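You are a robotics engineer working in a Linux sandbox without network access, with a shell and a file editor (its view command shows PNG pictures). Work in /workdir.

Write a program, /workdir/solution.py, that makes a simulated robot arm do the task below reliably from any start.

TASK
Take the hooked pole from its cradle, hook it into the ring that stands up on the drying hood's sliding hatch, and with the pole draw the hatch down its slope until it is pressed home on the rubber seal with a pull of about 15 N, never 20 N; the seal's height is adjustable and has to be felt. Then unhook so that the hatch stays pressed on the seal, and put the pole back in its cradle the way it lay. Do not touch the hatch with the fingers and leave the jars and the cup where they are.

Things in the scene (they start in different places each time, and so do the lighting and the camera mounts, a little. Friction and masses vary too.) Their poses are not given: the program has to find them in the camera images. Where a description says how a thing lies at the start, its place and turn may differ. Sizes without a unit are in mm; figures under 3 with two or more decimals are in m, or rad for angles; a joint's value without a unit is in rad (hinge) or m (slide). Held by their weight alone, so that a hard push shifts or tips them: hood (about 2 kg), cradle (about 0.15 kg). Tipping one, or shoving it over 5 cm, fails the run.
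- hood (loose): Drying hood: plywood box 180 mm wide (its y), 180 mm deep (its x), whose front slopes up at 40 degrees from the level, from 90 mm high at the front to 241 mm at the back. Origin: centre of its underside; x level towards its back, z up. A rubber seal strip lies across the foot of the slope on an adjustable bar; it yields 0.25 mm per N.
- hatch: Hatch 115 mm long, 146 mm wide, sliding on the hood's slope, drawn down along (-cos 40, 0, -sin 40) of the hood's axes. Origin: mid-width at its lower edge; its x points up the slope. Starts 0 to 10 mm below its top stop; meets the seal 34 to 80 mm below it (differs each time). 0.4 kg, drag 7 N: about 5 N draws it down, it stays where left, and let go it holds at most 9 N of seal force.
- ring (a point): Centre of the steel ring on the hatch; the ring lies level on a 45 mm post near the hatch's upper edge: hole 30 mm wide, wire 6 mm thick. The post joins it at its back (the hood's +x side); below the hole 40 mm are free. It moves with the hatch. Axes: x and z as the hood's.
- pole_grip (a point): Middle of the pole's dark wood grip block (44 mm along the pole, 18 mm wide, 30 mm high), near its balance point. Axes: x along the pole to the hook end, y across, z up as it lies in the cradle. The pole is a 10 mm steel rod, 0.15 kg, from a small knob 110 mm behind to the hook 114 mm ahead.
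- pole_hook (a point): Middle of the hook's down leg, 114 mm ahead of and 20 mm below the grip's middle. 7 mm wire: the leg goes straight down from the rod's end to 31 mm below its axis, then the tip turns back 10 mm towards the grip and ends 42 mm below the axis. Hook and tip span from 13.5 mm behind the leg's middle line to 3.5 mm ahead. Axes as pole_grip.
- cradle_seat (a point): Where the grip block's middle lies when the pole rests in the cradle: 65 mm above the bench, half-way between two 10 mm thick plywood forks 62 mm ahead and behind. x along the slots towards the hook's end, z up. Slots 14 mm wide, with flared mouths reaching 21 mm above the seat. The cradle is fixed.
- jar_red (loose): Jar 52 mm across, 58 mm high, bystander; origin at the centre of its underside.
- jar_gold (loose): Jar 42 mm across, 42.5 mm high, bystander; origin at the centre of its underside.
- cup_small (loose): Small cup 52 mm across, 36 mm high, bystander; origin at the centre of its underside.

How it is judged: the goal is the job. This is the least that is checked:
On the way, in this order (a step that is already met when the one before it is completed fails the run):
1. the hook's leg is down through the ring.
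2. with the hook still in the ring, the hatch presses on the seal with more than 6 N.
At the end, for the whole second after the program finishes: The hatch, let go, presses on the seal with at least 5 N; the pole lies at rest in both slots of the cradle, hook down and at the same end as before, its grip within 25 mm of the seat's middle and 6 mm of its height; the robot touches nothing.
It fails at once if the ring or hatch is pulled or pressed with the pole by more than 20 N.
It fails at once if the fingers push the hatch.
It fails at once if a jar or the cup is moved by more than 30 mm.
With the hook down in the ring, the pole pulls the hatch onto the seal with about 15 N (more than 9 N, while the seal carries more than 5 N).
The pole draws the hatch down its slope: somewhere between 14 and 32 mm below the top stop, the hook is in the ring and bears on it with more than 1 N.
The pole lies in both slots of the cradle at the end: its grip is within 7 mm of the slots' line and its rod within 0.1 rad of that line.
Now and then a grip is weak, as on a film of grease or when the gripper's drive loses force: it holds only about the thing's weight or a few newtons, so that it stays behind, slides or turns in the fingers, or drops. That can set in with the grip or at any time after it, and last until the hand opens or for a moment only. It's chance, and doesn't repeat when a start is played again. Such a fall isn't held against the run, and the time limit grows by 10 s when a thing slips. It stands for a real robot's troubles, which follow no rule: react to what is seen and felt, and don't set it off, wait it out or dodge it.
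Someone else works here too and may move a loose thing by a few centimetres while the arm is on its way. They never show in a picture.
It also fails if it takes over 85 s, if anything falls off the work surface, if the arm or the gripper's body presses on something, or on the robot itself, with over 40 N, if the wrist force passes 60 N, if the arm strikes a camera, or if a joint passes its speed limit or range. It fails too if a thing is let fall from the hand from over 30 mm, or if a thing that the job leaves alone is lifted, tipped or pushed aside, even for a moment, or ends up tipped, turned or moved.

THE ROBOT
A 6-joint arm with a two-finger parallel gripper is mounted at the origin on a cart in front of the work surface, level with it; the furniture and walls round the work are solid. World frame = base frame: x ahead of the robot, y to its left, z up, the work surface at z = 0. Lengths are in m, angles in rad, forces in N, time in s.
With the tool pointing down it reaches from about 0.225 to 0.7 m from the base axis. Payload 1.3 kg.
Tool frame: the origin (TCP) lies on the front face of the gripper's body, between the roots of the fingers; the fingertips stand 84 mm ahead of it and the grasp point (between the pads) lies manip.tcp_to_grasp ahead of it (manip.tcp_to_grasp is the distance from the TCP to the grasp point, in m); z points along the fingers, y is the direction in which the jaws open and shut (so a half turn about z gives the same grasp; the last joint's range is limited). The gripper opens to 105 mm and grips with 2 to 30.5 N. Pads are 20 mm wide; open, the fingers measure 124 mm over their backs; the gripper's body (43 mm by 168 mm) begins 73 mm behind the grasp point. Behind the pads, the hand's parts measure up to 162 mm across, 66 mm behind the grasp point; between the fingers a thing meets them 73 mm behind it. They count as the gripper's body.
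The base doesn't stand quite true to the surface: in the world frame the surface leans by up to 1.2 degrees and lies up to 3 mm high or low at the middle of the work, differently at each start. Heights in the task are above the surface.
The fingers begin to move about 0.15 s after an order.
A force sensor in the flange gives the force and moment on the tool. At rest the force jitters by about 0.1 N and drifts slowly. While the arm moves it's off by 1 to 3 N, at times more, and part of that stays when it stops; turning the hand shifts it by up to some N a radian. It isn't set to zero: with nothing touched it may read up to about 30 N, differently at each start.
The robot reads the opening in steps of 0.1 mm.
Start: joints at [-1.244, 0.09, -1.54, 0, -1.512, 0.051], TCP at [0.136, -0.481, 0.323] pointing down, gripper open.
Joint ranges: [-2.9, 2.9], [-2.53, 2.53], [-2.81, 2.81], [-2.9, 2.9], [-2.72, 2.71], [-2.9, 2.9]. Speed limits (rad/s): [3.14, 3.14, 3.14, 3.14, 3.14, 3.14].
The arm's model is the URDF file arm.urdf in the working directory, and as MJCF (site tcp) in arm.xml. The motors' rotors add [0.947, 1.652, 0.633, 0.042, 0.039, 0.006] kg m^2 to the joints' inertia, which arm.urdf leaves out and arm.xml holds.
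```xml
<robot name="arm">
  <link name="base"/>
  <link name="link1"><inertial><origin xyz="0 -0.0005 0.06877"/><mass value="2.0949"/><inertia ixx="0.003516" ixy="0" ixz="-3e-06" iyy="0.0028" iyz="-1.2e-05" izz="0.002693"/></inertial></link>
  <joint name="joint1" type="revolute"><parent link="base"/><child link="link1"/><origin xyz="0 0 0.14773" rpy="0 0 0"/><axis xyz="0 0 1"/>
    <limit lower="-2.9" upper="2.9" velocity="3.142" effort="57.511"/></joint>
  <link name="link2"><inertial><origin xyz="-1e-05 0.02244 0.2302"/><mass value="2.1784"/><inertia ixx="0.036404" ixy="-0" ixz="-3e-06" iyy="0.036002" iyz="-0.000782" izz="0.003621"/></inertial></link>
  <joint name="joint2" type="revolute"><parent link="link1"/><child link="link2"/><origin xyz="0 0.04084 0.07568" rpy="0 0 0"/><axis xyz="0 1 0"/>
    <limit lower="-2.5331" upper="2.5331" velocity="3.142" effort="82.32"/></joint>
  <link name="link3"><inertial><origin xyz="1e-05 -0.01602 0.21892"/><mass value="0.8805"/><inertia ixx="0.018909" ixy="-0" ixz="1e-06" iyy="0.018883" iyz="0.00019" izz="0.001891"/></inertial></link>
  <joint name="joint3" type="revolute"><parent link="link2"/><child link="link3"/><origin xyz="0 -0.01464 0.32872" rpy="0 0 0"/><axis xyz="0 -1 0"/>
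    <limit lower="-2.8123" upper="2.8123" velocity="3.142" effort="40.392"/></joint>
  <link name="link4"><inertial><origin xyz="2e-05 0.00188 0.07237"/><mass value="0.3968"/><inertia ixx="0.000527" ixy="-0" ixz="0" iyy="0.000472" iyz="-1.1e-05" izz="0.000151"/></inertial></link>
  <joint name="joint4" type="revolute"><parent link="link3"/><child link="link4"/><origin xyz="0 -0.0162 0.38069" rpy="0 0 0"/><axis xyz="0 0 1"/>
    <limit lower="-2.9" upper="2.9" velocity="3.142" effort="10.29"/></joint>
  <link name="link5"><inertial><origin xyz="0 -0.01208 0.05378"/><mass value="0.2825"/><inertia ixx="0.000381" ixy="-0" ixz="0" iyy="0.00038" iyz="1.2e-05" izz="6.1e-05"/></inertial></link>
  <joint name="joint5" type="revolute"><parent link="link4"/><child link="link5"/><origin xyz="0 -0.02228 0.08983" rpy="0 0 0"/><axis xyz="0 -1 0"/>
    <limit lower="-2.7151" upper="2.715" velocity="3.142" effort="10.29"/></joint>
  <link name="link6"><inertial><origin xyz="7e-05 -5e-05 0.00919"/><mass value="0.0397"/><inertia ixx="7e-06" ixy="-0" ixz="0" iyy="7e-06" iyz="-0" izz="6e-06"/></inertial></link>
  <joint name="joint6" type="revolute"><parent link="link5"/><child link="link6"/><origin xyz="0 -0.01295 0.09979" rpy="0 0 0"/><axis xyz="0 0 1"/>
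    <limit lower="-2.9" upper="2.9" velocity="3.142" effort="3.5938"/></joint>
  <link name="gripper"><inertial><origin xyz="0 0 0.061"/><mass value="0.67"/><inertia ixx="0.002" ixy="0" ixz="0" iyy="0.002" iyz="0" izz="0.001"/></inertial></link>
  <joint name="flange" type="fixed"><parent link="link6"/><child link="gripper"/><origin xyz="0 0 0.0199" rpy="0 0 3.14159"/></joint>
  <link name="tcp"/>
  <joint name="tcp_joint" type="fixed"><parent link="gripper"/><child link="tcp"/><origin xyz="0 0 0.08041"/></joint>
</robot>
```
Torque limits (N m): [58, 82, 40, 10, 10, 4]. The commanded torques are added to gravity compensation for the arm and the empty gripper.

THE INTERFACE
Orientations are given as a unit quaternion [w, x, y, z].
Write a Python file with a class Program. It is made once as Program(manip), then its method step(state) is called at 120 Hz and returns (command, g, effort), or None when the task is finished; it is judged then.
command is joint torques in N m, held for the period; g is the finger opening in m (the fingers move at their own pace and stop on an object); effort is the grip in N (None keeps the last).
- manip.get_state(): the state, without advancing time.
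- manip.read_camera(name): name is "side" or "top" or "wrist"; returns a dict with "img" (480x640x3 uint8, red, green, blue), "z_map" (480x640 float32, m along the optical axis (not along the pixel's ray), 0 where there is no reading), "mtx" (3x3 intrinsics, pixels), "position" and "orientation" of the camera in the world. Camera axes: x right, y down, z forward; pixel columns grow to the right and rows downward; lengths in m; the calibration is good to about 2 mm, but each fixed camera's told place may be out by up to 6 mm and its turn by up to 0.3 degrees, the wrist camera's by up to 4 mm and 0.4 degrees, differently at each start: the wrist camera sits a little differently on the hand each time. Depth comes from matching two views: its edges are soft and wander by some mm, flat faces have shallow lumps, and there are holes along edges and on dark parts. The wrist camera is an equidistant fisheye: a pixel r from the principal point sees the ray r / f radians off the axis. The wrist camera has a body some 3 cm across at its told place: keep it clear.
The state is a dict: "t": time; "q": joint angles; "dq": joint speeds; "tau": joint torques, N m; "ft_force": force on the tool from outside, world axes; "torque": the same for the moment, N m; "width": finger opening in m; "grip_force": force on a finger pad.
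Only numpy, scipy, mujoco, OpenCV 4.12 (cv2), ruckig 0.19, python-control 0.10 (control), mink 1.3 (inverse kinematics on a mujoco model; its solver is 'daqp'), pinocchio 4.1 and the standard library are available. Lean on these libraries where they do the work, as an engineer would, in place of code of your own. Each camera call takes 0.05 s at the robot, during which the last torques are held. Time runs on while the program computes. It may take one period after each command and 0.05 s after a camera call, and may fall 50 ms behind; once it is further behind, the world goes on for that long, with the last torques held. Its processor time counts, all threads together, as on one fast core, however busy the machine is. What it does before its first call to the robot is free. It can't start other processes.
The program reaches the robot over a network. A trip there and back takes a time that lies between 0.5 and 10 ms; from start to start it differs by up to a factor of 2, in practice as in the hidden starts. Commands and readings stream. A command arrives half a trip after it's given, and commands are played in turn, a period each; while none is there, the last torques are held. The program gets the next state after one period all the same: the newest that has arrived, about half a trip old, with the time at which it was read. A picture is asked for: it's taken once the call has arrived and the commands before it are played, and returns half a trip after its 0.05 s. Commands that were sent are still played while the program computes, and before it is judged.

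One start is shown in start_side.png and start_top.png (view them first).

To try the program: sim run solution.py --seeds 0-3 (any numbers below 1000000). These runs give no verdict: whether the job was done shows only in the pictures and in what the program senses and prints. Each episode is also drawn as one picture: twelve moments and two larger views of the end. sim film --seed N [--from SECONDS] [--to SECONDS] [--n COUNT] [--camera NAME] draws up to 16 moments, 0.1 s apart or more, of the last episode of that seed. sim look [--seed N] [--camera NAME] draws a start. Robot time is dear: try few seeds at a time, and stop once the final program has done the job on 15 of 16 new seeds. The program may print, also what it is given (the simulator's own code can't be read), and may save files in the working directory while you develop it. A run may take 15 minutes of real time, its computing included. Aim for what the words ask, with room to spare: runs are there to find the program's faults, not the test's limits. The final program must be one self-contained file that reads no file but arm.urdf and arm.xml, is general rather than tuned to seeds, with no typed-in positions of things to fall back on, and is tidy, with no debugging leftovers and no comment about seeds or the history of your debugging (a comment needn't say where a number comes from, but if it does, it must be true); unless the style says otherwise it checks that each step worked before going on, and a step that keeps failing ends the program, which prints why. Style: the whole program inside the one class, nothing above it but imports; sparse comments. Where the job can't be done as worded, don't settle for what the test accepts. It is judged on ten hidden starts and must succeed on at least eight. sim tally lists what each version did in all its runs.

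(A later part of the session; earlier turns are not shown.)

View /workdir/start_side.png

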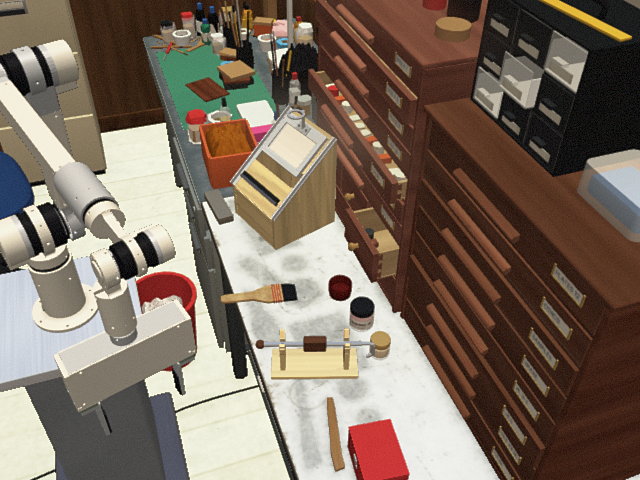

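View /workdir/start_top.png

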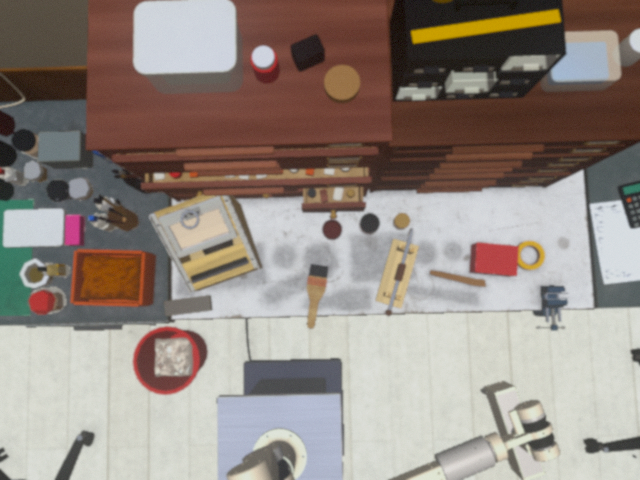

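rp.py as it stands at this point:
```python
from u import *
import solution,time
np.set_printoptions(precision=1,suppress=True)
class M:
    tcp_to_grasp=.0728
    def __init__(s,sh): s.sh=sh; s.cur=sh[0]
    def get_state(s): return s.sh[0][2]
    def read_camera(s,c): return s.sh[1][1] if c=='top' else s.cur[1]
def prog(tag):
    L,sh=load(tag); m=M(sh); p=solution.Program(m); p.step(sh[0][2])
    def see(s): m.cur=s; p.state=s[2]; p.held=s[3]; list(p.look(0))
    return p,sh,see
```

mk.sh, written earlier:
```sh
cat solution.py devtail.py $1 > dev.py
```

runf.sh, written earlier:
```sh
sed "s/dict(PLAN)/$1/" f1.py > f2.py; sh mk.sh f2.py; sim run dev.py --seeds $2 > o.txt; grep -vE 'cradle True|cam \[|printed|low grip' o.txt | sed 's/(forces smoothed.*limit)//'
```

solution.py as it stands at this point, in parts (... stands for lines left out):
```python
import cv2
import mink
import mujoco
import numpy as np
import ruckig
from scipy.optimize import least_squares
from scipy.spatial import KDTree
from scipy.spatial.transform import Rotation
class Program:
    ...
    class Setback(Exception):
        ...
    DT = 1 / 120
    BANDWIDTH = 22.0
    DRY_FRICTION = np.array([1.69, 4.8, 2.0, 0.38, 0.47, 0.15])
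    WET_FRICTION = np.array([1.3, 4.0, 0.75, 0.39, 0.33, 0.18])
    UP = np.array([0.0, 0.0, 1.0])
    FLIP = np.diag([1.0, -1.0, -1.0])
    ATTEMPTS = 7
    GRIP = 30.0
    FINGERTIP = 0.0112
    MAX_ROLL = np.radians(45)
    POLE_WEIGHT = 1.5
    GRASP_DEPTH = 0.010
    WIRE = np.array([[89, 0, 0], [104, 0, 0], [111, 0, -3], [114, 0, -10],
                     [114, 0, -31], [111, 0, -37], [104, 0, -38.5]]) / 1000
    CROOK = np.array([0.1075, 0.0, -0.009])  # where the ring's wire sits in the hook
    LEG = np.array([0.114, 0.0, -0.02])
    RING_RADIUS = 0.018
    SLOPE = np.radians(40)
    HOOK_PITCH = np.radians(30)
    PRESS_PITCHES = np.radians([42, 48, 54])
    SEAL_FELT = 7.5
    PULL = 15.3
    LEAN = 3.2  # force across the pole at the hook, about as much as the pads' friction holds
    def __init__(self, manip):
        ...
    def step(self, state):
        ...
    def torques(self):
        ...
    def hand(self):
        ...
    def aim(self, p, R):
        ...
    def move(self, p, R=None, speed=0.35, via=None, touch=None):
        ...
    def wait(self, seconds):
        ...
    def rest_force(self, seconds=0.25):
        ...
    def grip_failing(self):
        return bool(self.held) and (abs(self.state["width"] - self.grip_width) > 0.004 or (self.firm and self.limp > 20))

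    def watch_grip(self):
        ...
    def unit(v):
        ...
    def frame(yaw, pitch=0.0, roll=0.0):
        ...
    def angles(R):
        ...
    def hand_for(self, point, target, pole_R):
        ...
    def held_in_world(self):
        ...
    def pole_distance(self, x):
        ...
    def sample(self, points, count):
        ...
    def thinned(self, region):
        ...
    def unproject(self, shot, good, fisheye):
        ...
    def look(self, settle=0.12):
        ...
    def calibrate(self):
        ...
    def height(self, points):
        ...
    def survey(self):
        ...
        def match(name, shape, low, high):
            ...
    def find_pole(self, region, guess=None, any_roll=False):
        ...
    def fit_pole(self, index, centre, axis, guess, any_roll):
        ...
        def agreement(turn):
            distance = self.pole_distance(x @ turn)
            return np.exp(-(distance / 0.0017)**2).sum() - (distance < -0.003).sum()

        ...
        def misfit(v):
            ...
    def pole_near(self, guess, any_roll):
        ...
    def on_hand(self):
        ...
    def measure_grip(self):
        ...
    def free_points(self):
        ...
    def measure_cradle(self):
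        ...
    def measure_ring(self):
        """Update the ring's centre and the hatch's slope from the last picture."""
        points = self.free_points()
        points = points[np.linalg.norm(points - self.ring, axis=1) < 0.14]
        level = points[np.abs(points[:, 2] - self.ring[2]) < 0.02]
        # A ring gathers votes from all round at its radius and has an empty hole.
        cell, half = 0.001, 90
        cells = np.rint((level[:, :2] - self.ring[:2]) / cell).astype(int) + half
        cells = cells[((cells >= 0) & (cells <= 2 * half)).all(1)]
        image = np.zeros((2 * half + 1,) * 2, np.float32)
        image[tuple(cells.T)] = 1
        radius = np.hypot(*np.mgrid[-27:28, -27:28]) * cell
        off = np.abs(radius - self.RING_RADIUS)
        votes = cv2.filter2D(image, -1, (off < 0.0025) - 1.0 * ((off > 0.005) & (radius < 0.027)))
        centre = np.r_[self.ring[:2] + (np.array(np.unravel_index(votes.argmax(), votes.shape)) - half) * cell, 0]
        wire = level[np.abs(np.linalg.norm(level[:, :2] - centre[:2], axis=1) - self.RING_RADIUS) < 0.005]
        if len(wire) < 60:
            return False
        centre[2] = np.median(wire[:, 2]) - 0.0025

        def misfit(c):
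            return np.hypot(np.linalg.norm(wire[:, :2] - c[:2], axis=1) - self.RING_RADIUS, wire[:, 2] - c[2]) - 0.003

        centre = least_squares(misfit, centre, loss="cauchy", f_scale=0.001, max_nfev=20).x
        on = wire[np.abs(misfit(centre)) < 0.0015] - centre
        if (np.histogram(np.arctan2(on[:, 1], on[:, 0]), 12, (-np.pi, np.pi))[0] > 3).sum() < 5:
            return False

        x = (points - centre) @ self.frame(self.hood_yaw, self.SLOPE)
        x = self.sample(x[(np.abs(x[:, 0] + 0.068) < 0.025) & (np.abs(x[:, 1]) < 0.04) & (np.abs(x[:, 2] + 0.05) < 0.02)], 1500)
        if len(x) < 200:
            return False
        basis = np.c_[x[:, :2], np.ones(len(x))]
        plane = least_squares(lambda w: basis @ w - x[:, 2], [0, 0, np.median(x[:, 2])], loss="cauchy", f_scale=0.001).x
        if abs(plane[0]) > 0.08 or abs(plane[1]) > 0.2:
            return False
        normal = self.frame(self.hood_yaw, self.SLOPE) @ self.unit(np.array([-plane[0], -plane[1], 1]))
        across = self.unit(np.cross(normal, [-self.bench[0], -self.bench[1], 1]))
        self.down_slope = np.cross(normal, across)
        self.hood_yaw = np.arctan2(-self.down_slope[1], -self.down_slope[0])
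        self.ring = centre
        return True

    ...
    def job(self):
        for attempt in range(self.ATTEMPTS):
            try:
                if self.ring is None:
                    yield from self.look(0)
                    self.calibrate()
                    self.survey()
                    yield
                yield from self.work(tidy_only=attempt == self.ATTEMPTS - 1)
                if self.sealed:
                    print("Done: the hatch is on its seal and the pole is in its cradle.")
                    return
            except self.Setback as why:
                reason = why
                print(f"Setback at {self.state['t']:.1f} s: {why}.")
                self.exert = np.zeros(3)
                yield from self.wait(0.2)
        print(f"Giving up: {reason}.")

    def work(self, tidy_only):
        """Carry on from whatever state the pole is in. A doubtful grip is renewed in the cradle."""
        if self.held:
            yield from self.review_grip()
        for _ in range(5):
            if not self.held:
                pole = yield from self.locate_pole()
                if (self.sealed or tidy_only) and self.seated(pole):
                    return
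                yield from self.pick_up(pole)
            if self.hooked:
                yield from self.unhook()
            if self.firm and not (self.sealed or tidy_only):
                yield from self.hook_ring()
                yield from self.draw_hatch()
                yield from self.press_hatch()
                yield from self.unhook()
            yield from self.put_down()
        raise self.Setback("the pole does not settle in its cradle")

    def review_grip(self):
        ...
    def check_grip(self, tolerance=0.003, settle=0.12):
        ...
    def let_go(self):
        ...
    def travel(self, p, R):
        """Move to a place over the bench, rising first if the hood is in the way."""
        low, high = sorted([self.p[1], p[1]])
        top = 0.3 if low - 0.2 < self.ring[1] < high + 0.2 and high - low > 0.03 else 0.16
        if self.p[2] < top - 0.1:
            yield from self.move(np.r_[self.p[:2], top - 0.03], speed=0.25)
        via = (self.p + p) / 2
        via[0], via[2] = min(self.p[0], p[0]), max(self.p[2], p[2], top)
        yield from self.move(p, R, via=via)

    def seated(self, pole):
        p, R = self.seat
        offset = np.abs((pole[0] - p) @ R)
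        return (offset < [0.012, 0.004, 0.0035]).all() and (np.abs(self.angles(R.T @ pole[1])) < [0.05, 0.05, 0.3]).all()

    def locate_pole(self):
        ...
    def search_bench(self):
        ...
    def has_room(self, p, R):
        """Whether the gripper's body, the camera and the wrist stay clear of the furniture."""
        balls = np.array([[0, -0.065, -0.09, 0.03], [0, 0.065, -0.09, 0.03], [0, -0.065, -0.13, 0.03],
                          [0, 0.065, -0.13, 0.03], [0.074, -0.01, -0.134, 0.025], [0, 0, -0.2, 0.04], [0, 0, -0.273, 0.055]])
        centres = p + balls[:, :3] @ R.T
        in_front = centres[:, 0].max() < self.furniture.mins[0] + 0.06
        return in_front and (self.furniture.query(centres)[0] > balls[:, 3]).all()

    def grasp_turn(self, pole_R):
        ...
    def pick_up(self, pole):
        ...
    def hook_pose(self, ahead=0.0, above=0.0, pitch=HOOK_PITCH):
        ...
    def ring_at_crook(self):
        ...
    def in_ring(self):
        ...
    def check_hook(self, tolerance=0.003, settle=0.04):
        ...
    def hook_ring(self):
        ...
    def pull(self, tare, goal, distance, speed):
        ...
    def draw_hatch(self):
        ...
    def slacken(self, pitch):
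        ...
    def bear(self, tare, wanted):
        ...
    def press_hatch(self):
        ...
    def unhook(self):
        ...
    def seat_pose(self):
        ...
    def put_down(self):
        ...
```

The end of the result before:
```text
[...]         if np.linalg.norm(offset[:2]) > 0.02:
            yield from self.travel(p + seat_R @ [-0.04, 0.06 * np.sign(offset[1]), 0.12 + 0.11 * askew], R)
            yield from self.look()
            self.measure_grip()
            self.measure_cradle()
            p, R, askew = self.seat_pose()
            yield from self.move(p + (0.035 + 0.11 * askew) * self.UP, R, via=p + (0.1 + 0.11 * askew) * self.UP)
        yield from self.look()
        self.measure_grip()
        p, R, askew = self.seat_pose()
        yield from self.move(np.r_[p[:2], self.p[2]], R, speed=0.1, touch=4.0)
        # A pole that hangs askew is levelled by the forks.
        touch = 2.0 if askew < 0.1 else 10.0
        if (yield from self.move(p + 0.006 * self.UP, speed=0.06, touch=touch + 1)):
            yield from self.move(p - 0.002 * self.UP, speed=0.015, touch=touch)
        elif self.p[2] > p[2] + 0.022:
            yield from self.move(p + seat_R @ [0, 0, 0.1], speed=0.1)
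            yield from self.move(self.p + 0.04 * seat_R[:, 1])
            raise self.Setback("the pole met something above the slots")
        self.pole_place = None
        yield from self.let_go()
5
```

```bash
cd /workdir; python3 - <<'E'
s=open('solution.py').read()
def rep(a,b,n=1):
    global s
    assert s.count(a)==n,(a,s.count(a))
    s=s.replace(a,b)
rep('''        """Move to a place over the bench, rising first if the hood is in the way."""
''','''        """Move to a place over the bench, rising first to clear the jars and, if it is in the way, the hood."""
''')
rep('''        top = 0.3 if low - 0.2 < self.ring[1] < high + 0.2 and high - low > 0.03 else 0.16
        if self.p[2] < top - 0.1:
            yield from self.move(np.r_[self.p[:2], top - 0.03], speed=0.25)
''','''        past_hood = low - 0.2 < self.ring[1] < high + 0.2 and high - low > 0.03
        floor, top = (0.2, 0.3) if past_hood else (0.13, 0.17)
        if self.p[2] < floor:
            yield from self.move(np.r_[self.p[:2], top - 0.03], speed=0.25)
''')
rep('''        return bool(self.held) and (abs(self.state["width"] - self.grip_width) > 0.004 or (self.firm and self.limp > 20))
''','''        if not self.held:
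            return False
        return abs(self.state["width"] - self.grip_width) > 0.004 or (self.firm and self.limp > 20)
''')
rep('''        balls = np.array([[0, -0.065, -0.09, 0.03], [0, 0.065, -0.09, 0.03], [0, -0.065, -0.13, 0.03],
                          [0, 0.065, -0.13, 0.03], [0.074, -0.01, -0.134, 0.025], [0, 0, -0.2, 0.04], [0, 0, -0.273, 0.055]])
''','''        balls = np.array([[0, y, z, 0.03] for y in (-0.065, 0.065) for z in (-0.09, -0.13)]
                         + [[0.074, -0.01, -0.134, 0.025], [0, 0, -0.2, 0.04], [0, 0, -0.273, 0.055]])
''')
rep('''        x = self.sample(x[(np.abs(x[:, 0] + 0.068) < 0.025) & (np.abs(x[:, 1]) < 0.04) & (np.abs(x[:, 2] + 0.05) < 0.02)], 1500)
''','''        x = self.sample(x[(np.abs(x - [-0.068, 0, -0.05]) < [0.025, 0.04, 0.02]).all(1)], 1500)
''')
rep('''        plane = least_squares(lambda w: basis @ w - x[:, 2], [0, 0, np.median(x[:, 2])], loss="cauchy", f_scale=0.001).x
''','''        plane = least_squares(lambda w: basis @ w - x[:, 2], [0, 0, np.median(x[:, 2])],
                              loss="cauchy", f_scale=0.001).x
''')
rep('''        offset = np.abs((pole[0] - p) @ R)
        return (offset < [0.012, 0.004, 0.0035]).all() and (np.abs(self.angles(R.T @ pole[1])) < [0.05, 0.05, 0.3]).all()
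''','''        offset, turn = np.abs((pole[0] - p) @ R), np.abs(self.angles(R.T @ pole[1]))
        return (offset < [0.012, 0.004, 0.0035]).all() and (turn < [0.05, 0.05, 0.3]).all()
''')
rep('''                    print("Done: the hatch is on its seal and the pole is in its cradle.")
''','''                    print("Done: the hatch is on its seal and the pole is in its cradle.")
''')
open('solution.py','w').write(s)
E
awk 'length>120' solution.py
cat > f3.py <<'E'
Dev=Program
class Program(Dev):
    def job(self):
        yield from Dev.job(self)
        h=self.sealed_height; self.sealed=False
        yield from self.wait(3)
        yield from Dev.job(self)
        print('sealed heights',h*1e3,self.sealed_height*1e3)
    def measure_ring(self):
        r=Base.measure_ring(self); self.say('ring height %.2f'%(self.height(self.ring)*1e3),r,'hooked' if self.hooked else ''); return r
E
sh mk.sh f3.py; sim run dev.py --seeds 3 | grep -v 'cradle True'; sh runf.sh "{'22632':('drop',1400,.3)}" 5
```

```text
                on = (np.linalg.norm(np.cross(core - centre, axis), axis=1) < 0.0055) & (np.abs((core - centre) @ axis) < 0.2)
seed 3: ran (73.64 s, 2.0 s of it while the program computed)
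  peaks (forces smoothed over 0.04 s; joint_speed as a share of its limit): {'wrist_N': 14.05, 'joint_speed': 0.5}; upsets: ['hood was moved 25 mm at 7.0 s']
  printed:
    tag 48414
    0.0 cam [ 0.7 -0.5 -1.3]
    1.9 pole (array([ 475. , -239.2,   62.7]), array([-7. ,  0.9,  6.1]))
    7.5 ring height 281.04 True 
    8.3 ring height 280.89 True 
    9.4 ring height 280.76 True hooked
    10.5 grip [ 3.7  0.2 -8.6] [0.1 2.9 0. ] shift 3.7 cpu 0.04
    Setback at 10.5 s: the pole moved in the fingers.
    10.8 ring height 280.67 True hooked
    12.7 ring height 281.04 True hooked
    18.9 pole (array([ 474.9, -238.2,   62.6]), array([-6.8,  0.9,  5.6]))
    24.7 ring height 280.91 True 
    25.4 ring height 280.92 True 
    26.5 ring height 280.81 True hooked
    27.5 ring height 278.71 True hooked
    28.4 ring height 270.53 True hooked
    29.2 ring height 263.40 True hooked
    30.1 ring height 256.09 True hooked
    31.0 ring height 249.13 True hooked
    31.8 ring height 242.14 True hooked
    32.6 ring height 235.40 True hooked
    32.9 ring height 235.03 True hooked
    34.0 ring height 234.76 True hooked
    Pressed with 14.8 N along the slope.
    37.7 ring height 233.43 True hooked
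    38.8 ring height 234.10 True hooked
    40.2 ring height 234.30 True hooked
    46.6 pole (array([ 475.1, -238. ,   62.7]), array([-6.9,  1. ,  0.5]))
    Done: the hatch is on its seal and the pole is in its cradle.
    49.9 pole (array([ 475.1, -237.9,   62.7]), array([-6.9,  0.9, -2.8]))
    55.6 ring height 234.27 True 
    56.3 ring height 234.23 True 
    57.5 ring height 234.13 True hooked
    58.5 ring height 234.11 True hooked
    59.7 ring height 233.77 True hooked
    Pressed with 14.9 N along the slope.
    63.3 grip [-0.   0.1 -9.6] [-0.1  1.3 -0. ] shift 1.5 cpu 0.05
    63.3 ring height 233.41 True hooked
    64.4 ring height 234.12 True hooked
    65.8 ring height 234.30 True hooked
    72.2 pole (array([ 474.7, -237.9,   62.7]), array([-7.1,  0.9,  3.4]))
    Done: the hatch is on its seal and the pole is in its cradle.
    sealed heights 234.09517911158625 234.1157585543102
    72.2 low grip at [3.9]
seed 3 drawn, picture: /workdir/pics/film_48_3.png
1 run
seed 5: ran (64.88 s, 1.65 s of it while the program computed)
  peaks : {'wrist_N': 13.77, 'joint_speed': 0.65}
    tag 22632
    FAULT ('drop', 1400, 0.3)
    1.8 pole (array([ 492.6, -356.3,   61.6]), array([-21. ,  -0.3,   3.6]))
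    4.6 grip [-0.4  0.4  4.6] [-0.1  0.   0. ] shift 14.4 cpu 0.04
    Setback at 6.2 s: the pole did not come up with the hand.
    7.2 pole (array([ 492.5, -356.6,   61.6]), array([-21.2,  -0.3,   5.5]))
    13.1 ring True [585.3 135.8 287.5] [-6.5 -3.9  4.6] yaw 6.2 slope 40.1
    13.8 ring True [585.1 135.7 287.5] [-0.2 -0.  -0. ] yaw 6.3 slope 40.0
    onset ('drop', 21.6833, 0.3)
    Setback at 21.9 s: the grip gave way.
    22.2 grip [ 3.2 -1.8 29.1] [ 0.9 22.   0. ] shift 39.5 cpu 0.07
    Setback at 22.4 s: the grip gave way.
    24.4 pole (array([486. , 128.6, 173.6]), array([  8.8,  63.5, -37.6]))
    26.0 pole (array([486. , 129.7, 172.9]), array([  9.1,  63.7, -32.8]))
    41.1 pole (array([ 499.6, -358.4,   61.7]), array([-21.1,  -0.4,  -5.9]))
    47.0 ring True [559.9 133.1 266.1] [-0.3  0.1 -0.7] yaw 6.0 slope 40.2
    47.7 ring True [560.  133.2 266.2] [0.  0.1 0.1] yaw 6.3 slope 40.1
    Pressed with 15.0 N along the slope.
    63.5 pole (array([ 500.2, -358.2,   61.6]), array([-21.2,  -0.3,  -1.7]))
    Done: the hatch is on its seal and the pole is in its cradle.
      5.3 27.9 61.8]
seed 5 drawn, picture: /workdir/pics/film_49_5.png
1 run
```

```bash
cd /workdir; python3 - <<'E'
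s=open('solution.py').read()
a='''                on = (np.linalg.norm(np.cross(core - centre, axis), axis=1) < 0.0055) & (np.abs((core - centre) @ axis) < 0.2)
'''
b='''                rel = core - centre
                on = (np.linalg.norm(np.cross(rel, axis), axis=1) < 0.0055) & (np.abs(rel @ axis) < 0.2)
'''
assert a in s
open('solution.py','w').write(s.replace(a,b))
E
sim run solution.py --seeds 100-107 | sed 's/(forces smoothed.*limit)//' | grep -v printed
```

```text
seed 100: ran (29.47 s, 0.91 s of it while the program computed)
  peaks : {'wrist_N': 13.72, 'joint_speed': 0.46}
    Pressed with 14.6 N along the slope.
    Done: the hatch is on its seal and the pole is in its cradle.
seed 101: ran (28.87 s, 0.6 s of it while the program computed)
  peaks : {'wrist_N': 13.49, 'joint_speed': 0.38}
    Pressed with 14.8 N along the slope.
    Done: the hatch is on its seal and the pole is in its cradle.
seed 102: ran (33.01 s, 0.77 s of it while the program computed)
  peaks : {'wrist_N': 13.97, 'joint_speed': 0.4}; upsets: ['hood was moved 26 mm at 8.7 s']
    Setback at 9.4 s: the hook met the ring's wire.
    Pressed with 14.8 N along the slope.
    Done: the hatch is on its seal and the pole is in its cradle.
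seed 103: ran (30.1 s, 0.86 s of it while the program computed)
  peaks : {'wrist_N': 13.74, 'joint_speed': 0.31}; upsets: ['hood was moved 18 mm at 8.2 s']
    Setback at 8.6 s: the hook met the ring's wire.
    Pressed with 14.7 N along the slope.
    Done: the hatch is on its seal and the pole is in its cradle.
seed 104: ran (27.59 s, 0.68 s of it while the program computed)
  peaks : {'wrist_N': 14.4, 'joint_speed': 0.38}
    Pressed with 14.8 N along the slope.
    Done: the hatch is on its seal and the pole is in its cradle.
seed 105: ran (55.71 s, 0.97 s of it while the program computed)
  peaks : {'wrist_N': 13.63, 'joint_speed': 0.65}; upsets: ['hood was moved 29 mm at 15.9 s']
    Setback at 16.7 s: the hook is not in the ring.
    Pressed with 14.8 N along the slope.
    Done: the hatch is on its seal and the pole is in its cradle.
seed 106: ran (27.77 s, 0.76 s of it while the program computed)
  peaks : {'wrist_N': 13.92, 'joint_speed': 0.42}
    Pressed with 14.7 N along the slope.
    Done: the hatch is on its seal and the pole is in its cradle.
seed 107: ran (30.62 s, 0.71 s of it while the program computed)
  peaks : {'wrist_N': 13.08, 'joint_speed': 0.51}
    Pressed with 14.5 N along the slope.
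    Done: the hatch is on its seal and the pole is in its cradle.
seed 100 drawn, picture: /workdir/pics/film_57_100.png
seed 101 drawn, picture: /workdir/pics/film_57_101.png
seed 102 drawn, picture: /workdir/pics/film_57_102.png
seed 103 drawn, picture: /workdir/pics/film_57_103.png
seed 104 drawn, picture: /workdir/pics/film_57_104.png
seed 105 drawn, picture: /workdir/pics/film_57_105.png
seed 106 drawn, picture: /workdir/pics/film_57_106.png
seed 107 drawn, picture: /workdir/pics/film_57_107.png
8 run
```

View /workdir/pics/film_57_105.png

```bash
cd /workdir; sim film --seed 105 --from 15 --to 24 --n 16 --camera wrist
```

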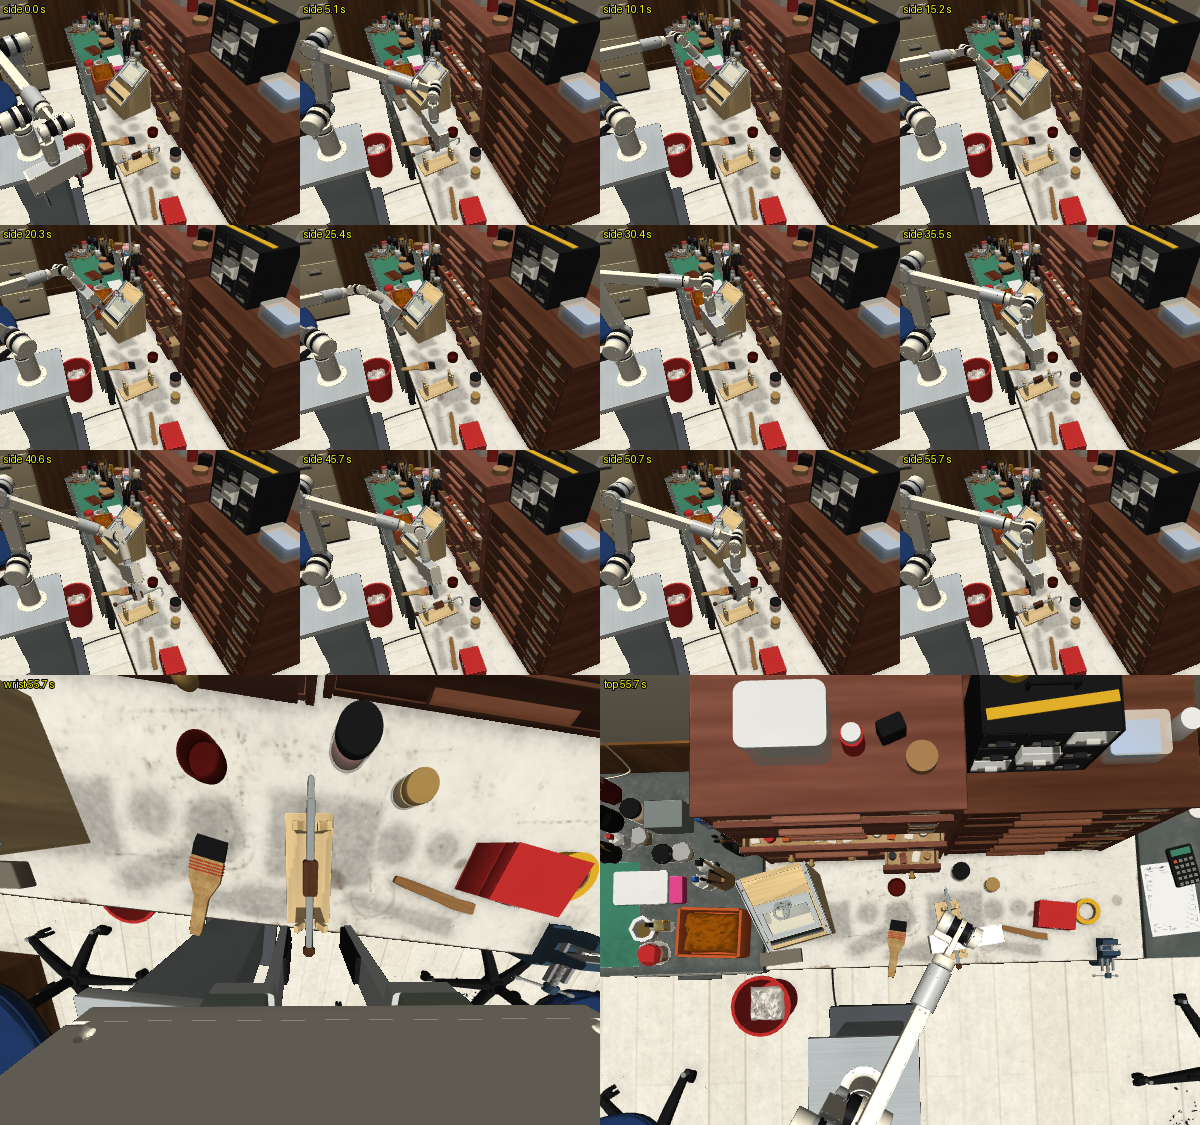

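```text
picture: /workdir/pics/part_3_105.png
```

```bash
cd /workdir; rm -f d/r_*; sh mk.sh; sim run dev.py --seeds 105 | grep -v 'cradle True'
```

```text
seed 105: ran (37.43 s, 1.27 s of it while the program computed)
  peaks (forces smoothed over 0.04 s; joint_speed as a share of its limit): {'wrist_N': 13.15, 'joint_speed': 0.37}; upsets: ['hood was moved 29 mm at 16.4 s']
  printed:
    tag 43843
    0.0 cam [ 1.4  2.7 -0.4]
    1.8 pole (array([ 441.6, -264.6,   70.9]), array([ 7.4, -0.5,  0.9]))
    7.5 ring True [575.8 169.5 287. ] [-9.4 -9.  -3. ] yaw 14.4 slope 39.3
    8.2 ring True [576.  169.4 286.9] [ 0.2 -0.1 -0. ] yaw 14.6 slope 39.5
    17.1 ring True [501.2 177.5 239.4] [-21.8  21.4  -3. ] yaw 14.5 slope 39.4
    Setback at 17.1 s: the hook is not in the ring.
    19.6 ring True [501.5 177.4 240.1] [0.2 0.1 0.6] yaw 14.5 slope 39.4
    20.3 ring True [501.6 177.7 240.1] [0.1 0.3 0. ] yaw 14.5 slope 39.5
    Pressed with 14.7 N along the slope.
    27.1 grip [-0.2  0.1 -9.5] [ 0.3  1.4 -0. ] shift 1.7 cpu 0.04
    36.0 pole (array([ 449.9, -261.8,   70.8]), array([ 7.2, -0.5, -1.1]))
    Done: the hatch is on its seal and the pole is in its cradle.
    36.0 low grip at [ 3.8 34.3]
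seed 105 drawn, picture: /workdir/pics/film_58_105.png
1 run
```

```bash
cd /workdir; cat > t6.py <<'E'
from rp import *
p,sh,see=prog('43843')
for s in (sh[2],sh[-1]):
    see(s); seat=sh[-1][5]
    print([np.degrees(p.angles(p.pole_near(seat,True)[1])[2]).round() for k in range(12)])
r=p.pole_near(seat,True)
R=p.frame(*p.angles(r[1])[:2]);x=(p.points-r[0])@R*1e3
fig,a=plt.subplots(1,3,figsize=(20,8))
for j,(lo,hi) in enumerate(((-20,20),(95,120))):
    k=(x[:,0]>lo)&(x[:,0]<hi)&(abs(x[:,1])<45)&(abs(x[:,2])<45);a[j].scatter(x[k,1],x[k,2],c=p.rodlike[k],s=4,vmin=0,vmax=1);a[j].set_aspect(1);a[j].grid()
idx=p.thinned((abs(x)<[120,19,19]).all(1)&(abs(x[:,0])<30));y=(p.points[idx]-r[0])@R
ro=np.arange(-180,180,3);a[2].plot(ro,[(lambda d:np.exp(-(d/.0017)**2).sum()-(d<-.003).sum())(p.pole_distance(y@p.frame(0,0,np.radians(q)))) for q in ro])
plt.savefig('a.png',dpi=70)
E
python3 t6.py
```

View /workdir/a.png

```text
[np.float64(-1.0), np.float64(-1.0), np.float64(-1.0), np.float64(-1.0), np.float64(-1.0), np.float64(-1.0), np.float64(-1.0), np.float64(-1.0), np.float64(-1.0), np.float64(-1.0), np.float64(-1.0), np.float64(-1.0)]
[np.float64(-2.0), np.float64(-2.0), np.float64(-2.0), np.float64(-2.0), np.float64(-2.0), np.float64(-2.0), np.float64(-2.0), np.float64(-2.0), np.float64(-2.0), np.float64(-2.0), np.float64(-2.0), np.float64(-2.0)]
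```

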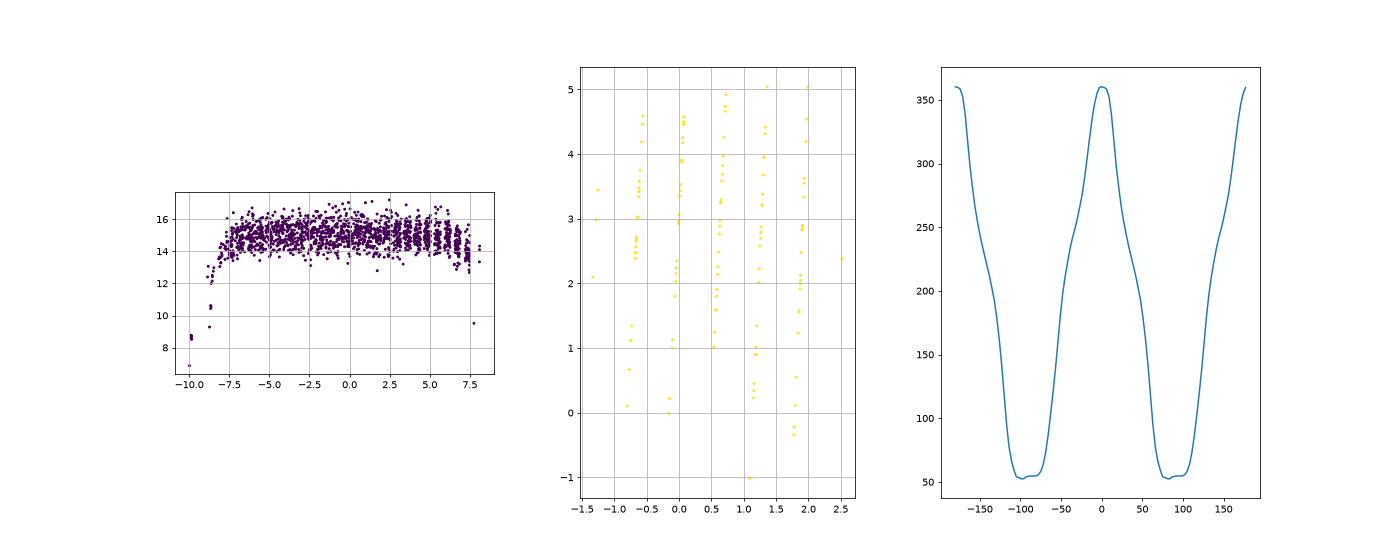

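```bash
cd /workdir; python3 - <<'E'
s=open('solution.py').read()
a='''            distance = self.pole_distance(x @ turn)
            return np.exp(-(distance / 0.0017)**2).sum() - (distance < -0.003).sum()
'''
b='''            turned = x @ turn
            distance = self.pole_distance(turned)
            # A hook that is turned towards the camera has to show.
            leg = (np.abs(distance) < 0.003) & (turned[:, 0] > 0.09) & (turned[:, 2] < -0.012)
            missing = turn[2, 2] < -0.3 and leg.sum() < 3
            return np.exp(-(distance / 0.0017)**2).sum() - (distance < -0.003).sum() - 40 * missing
'''
assert a in s
open('solution.py','w').write(s.replace(a,b))
E
sh runf.sh "{'66122':('drop',22.1,.25),'43477':('drop',23.9,.25),'52879':('drop',6.3,.25)}" 9,12,14
```

```text
seed 9: ran (46.98 s, 0.96 s of it while the program computed)
  peaks : {'wrist_N': 14.18, 'joint_speed': 0.68}; upsets: ['hood was moved 22 mm at 11.6 s']
    tag 52879
    FAULT ('drop', 6.3, 0.25)
    1.9 pole (array([ 479.8, -305.7,   68.2]), array([14.5, -0.7, -6.5]))
    Setback at 6.7 s: the grip gave way.
    9.0 pole (array([ 454.7, -106. ,   18.9]), array([35.8, -3.8, 93.7]))
    10.3 pole (array([ 454.9, -106.3,   19.3]), array([35.8, -3.8, 94. ]))
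    20.9 pole (array([ 484.3, -301.1,   68.2]), array([14. , -0.7, 39.2]))
    26.7 ring True [582.2 105.2 278.3] [-8.  17.6  2.6] yaw 3.3 slope 39.4
    27.5 ring True [582.2 105.5 278.2] [-0.   0.2 -0.1] yaw 3.0 slope 39.3
    Pressed with 14.7 N along the slope.
    45.6 pole (array([ 484.5, -301.8,   68.2]), array([14.4, -0.7,  6.7]))
    Done: the hatch is on its seal and the pole is in its cradle.
seed 12: ran (42.35 s, 1.41 s of it while the program computed)
  peaks : {'wrist_N': 13.82, 'joint_speed': 0.63}
    tag 43477
    FAULT ('drop', 23.9, 0.25)
    1.8 pole (array([ 459.1, -315.2,   69.1]), array([-17.7,   0.8,   3.9]))
    7.6 ring True [575.  159.2 284.7] [-8.2 -8.7  6.7] yaw 4.7 slope 40.6
    8.3 ring True [575.1 158.9 284.7] [ 0.2 -0.3  0. ] yaw 4.7 slope 40.6
    Pressed with 15.3 N along the slope.
    Setback at 24.2 s: the grip gave way.
    24.5 grip None
    Setback at 24.6 s: the grip gave way.
    26.8 pole (array([ 427.1, -257.7,   17.6]), array([-21.9,   2.8,  67.4]))
    28.0 pole (array([ 427.3, -256.7,   17.5]), array([-21.9,   3.1,  67.3]))
    Setback at 28.0 s: there is no room for the fingers round the grip block.
    30.0 pole (array([ 426.3, -257.4,   17.5]), array([-21.8,   2.9,  67.3]))
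    31.2 pole (array([ 427.3, -256.8,   17.5]), array([-22. ,   3.1,  67.6]))
    Setback at 31.2 s: there is no room for the fingers round the grip block.
    33.1 pole (array([ 426.2, -257.4,   17.6]), array([-21.9,   2.9,  67.4]))
    34.4 pole (array([ 427.5, -256.9,   17.6]), array([-21.9,   3. ,  67.6]))
    Setback at 34.4 s: there is no room for the fingers round the grip block.
    36.3 pole (array([ 426.8, -257.6,   17.5]), array([-21.9,   2.9,  67.7]))
    37.6 pole (array([ 427.4, -256.8,   17.5]), array([-21.9,   3.1,  67.7]))
    Setback at 37.6 s: there is no room for the fingers round the grip block.
    39.5 pole (array([ 426.3, -257.4,   17.6]), array([-21.9,   2.9,  66.9]))
    40.7 pole (array([ 427.4, -256.8,   17.6]), array([-21.8,   3.1,  67.3]))
    Setback at 40.7 s: there is no room for the fingers round the grip block.
    Giving up: there is no room for the fingers round the grip block.
seed 14: ran (39.64 s, 1.36 s of it while the program computed)
  peaks : {'wrist_N': 13.24, 'joint_speed': 0.47}
    tag 66122
    FAULT ('drop', 22.1, 0.25)
    1.7 pole (array([ 449. , -311.6,   67.4]), array([-0.6,  0.6,  2.1]))
    7.4 ring True [571.3  99.6 279.5] [ -6.  -12.7   7.4] yaw 13.8 slope 40.2
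    8.1 ring True [571.6  99.1 279.5] [ 0.3 -0.6 -0. ] yaw 13.7 slope 40.2
    Pressed with 14.7 N along the slope.
    Setback at 22.4 s: the grip gave way.
    22.7 grip None
    Setback at 22.8 s: the grip gave way.
    24.9 pole (array([ 406.1, -263.2,   15.8]), array([-5.3,  2.6, 68. ]))
    26.0 pole (array([ 406.1, -262.6,   15.7]), array([-5.3,  2.7, 68.3]))
    Setback at 26.0 s: there is no room for the fingers round the grip block.
    27.9 pole (array([ 405.9, -263.4,   15.8]), array([-5.3,  2.6, 68. ]))
    29.0 pole (array([ 406. , -262.7,   15.8]), array([-5.3,  2.7, 68.4]))
    Setback at 29.0 s: there is no room for the fingers round the grip block.
    30.9 pole (array([ 405.6, -263.4,   15.8]), array([-5.1,  2.5, 68.4]))
    32.0 pole (array([ 406. , -262.7,   15.8]), array([-5.2,  2.7, 68.7]))
    Setback at 32.0 s: there is no room for the fingers round the grip block.
    33.9 pole (array([ 405.9, -263.2,   15.9]), array([-5.3,  2.5, 68.1]))
    35.0 pole (array([ 406.3, -262.7,   15.7]), array([-5.3,  2.6, 68.5]))
    Setback at 35.0 s: there is no room for the fingers round the grip block.
    36.9 pole (array([ 405.8, -263.2,   15.8]), array([-5.4,  2.6, 68.1]))
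    38.0 pole (array([ 406. , -262.4,   15.6]), array([-5.3,  2.7, 68.3]))
    Setback at 38.0 s: there is no room for the fingers round the grip block.
    Giving up: there is no room for the fingers round the grip block.
seed 9 drawn, picture: /workdir/pics/film_61_9.png
seed 12 drawn, picture: /workdir/pics/film_61_12.png
seed 14 drawn, picture: /workdir/pics/film_61_14.png
3 run
```

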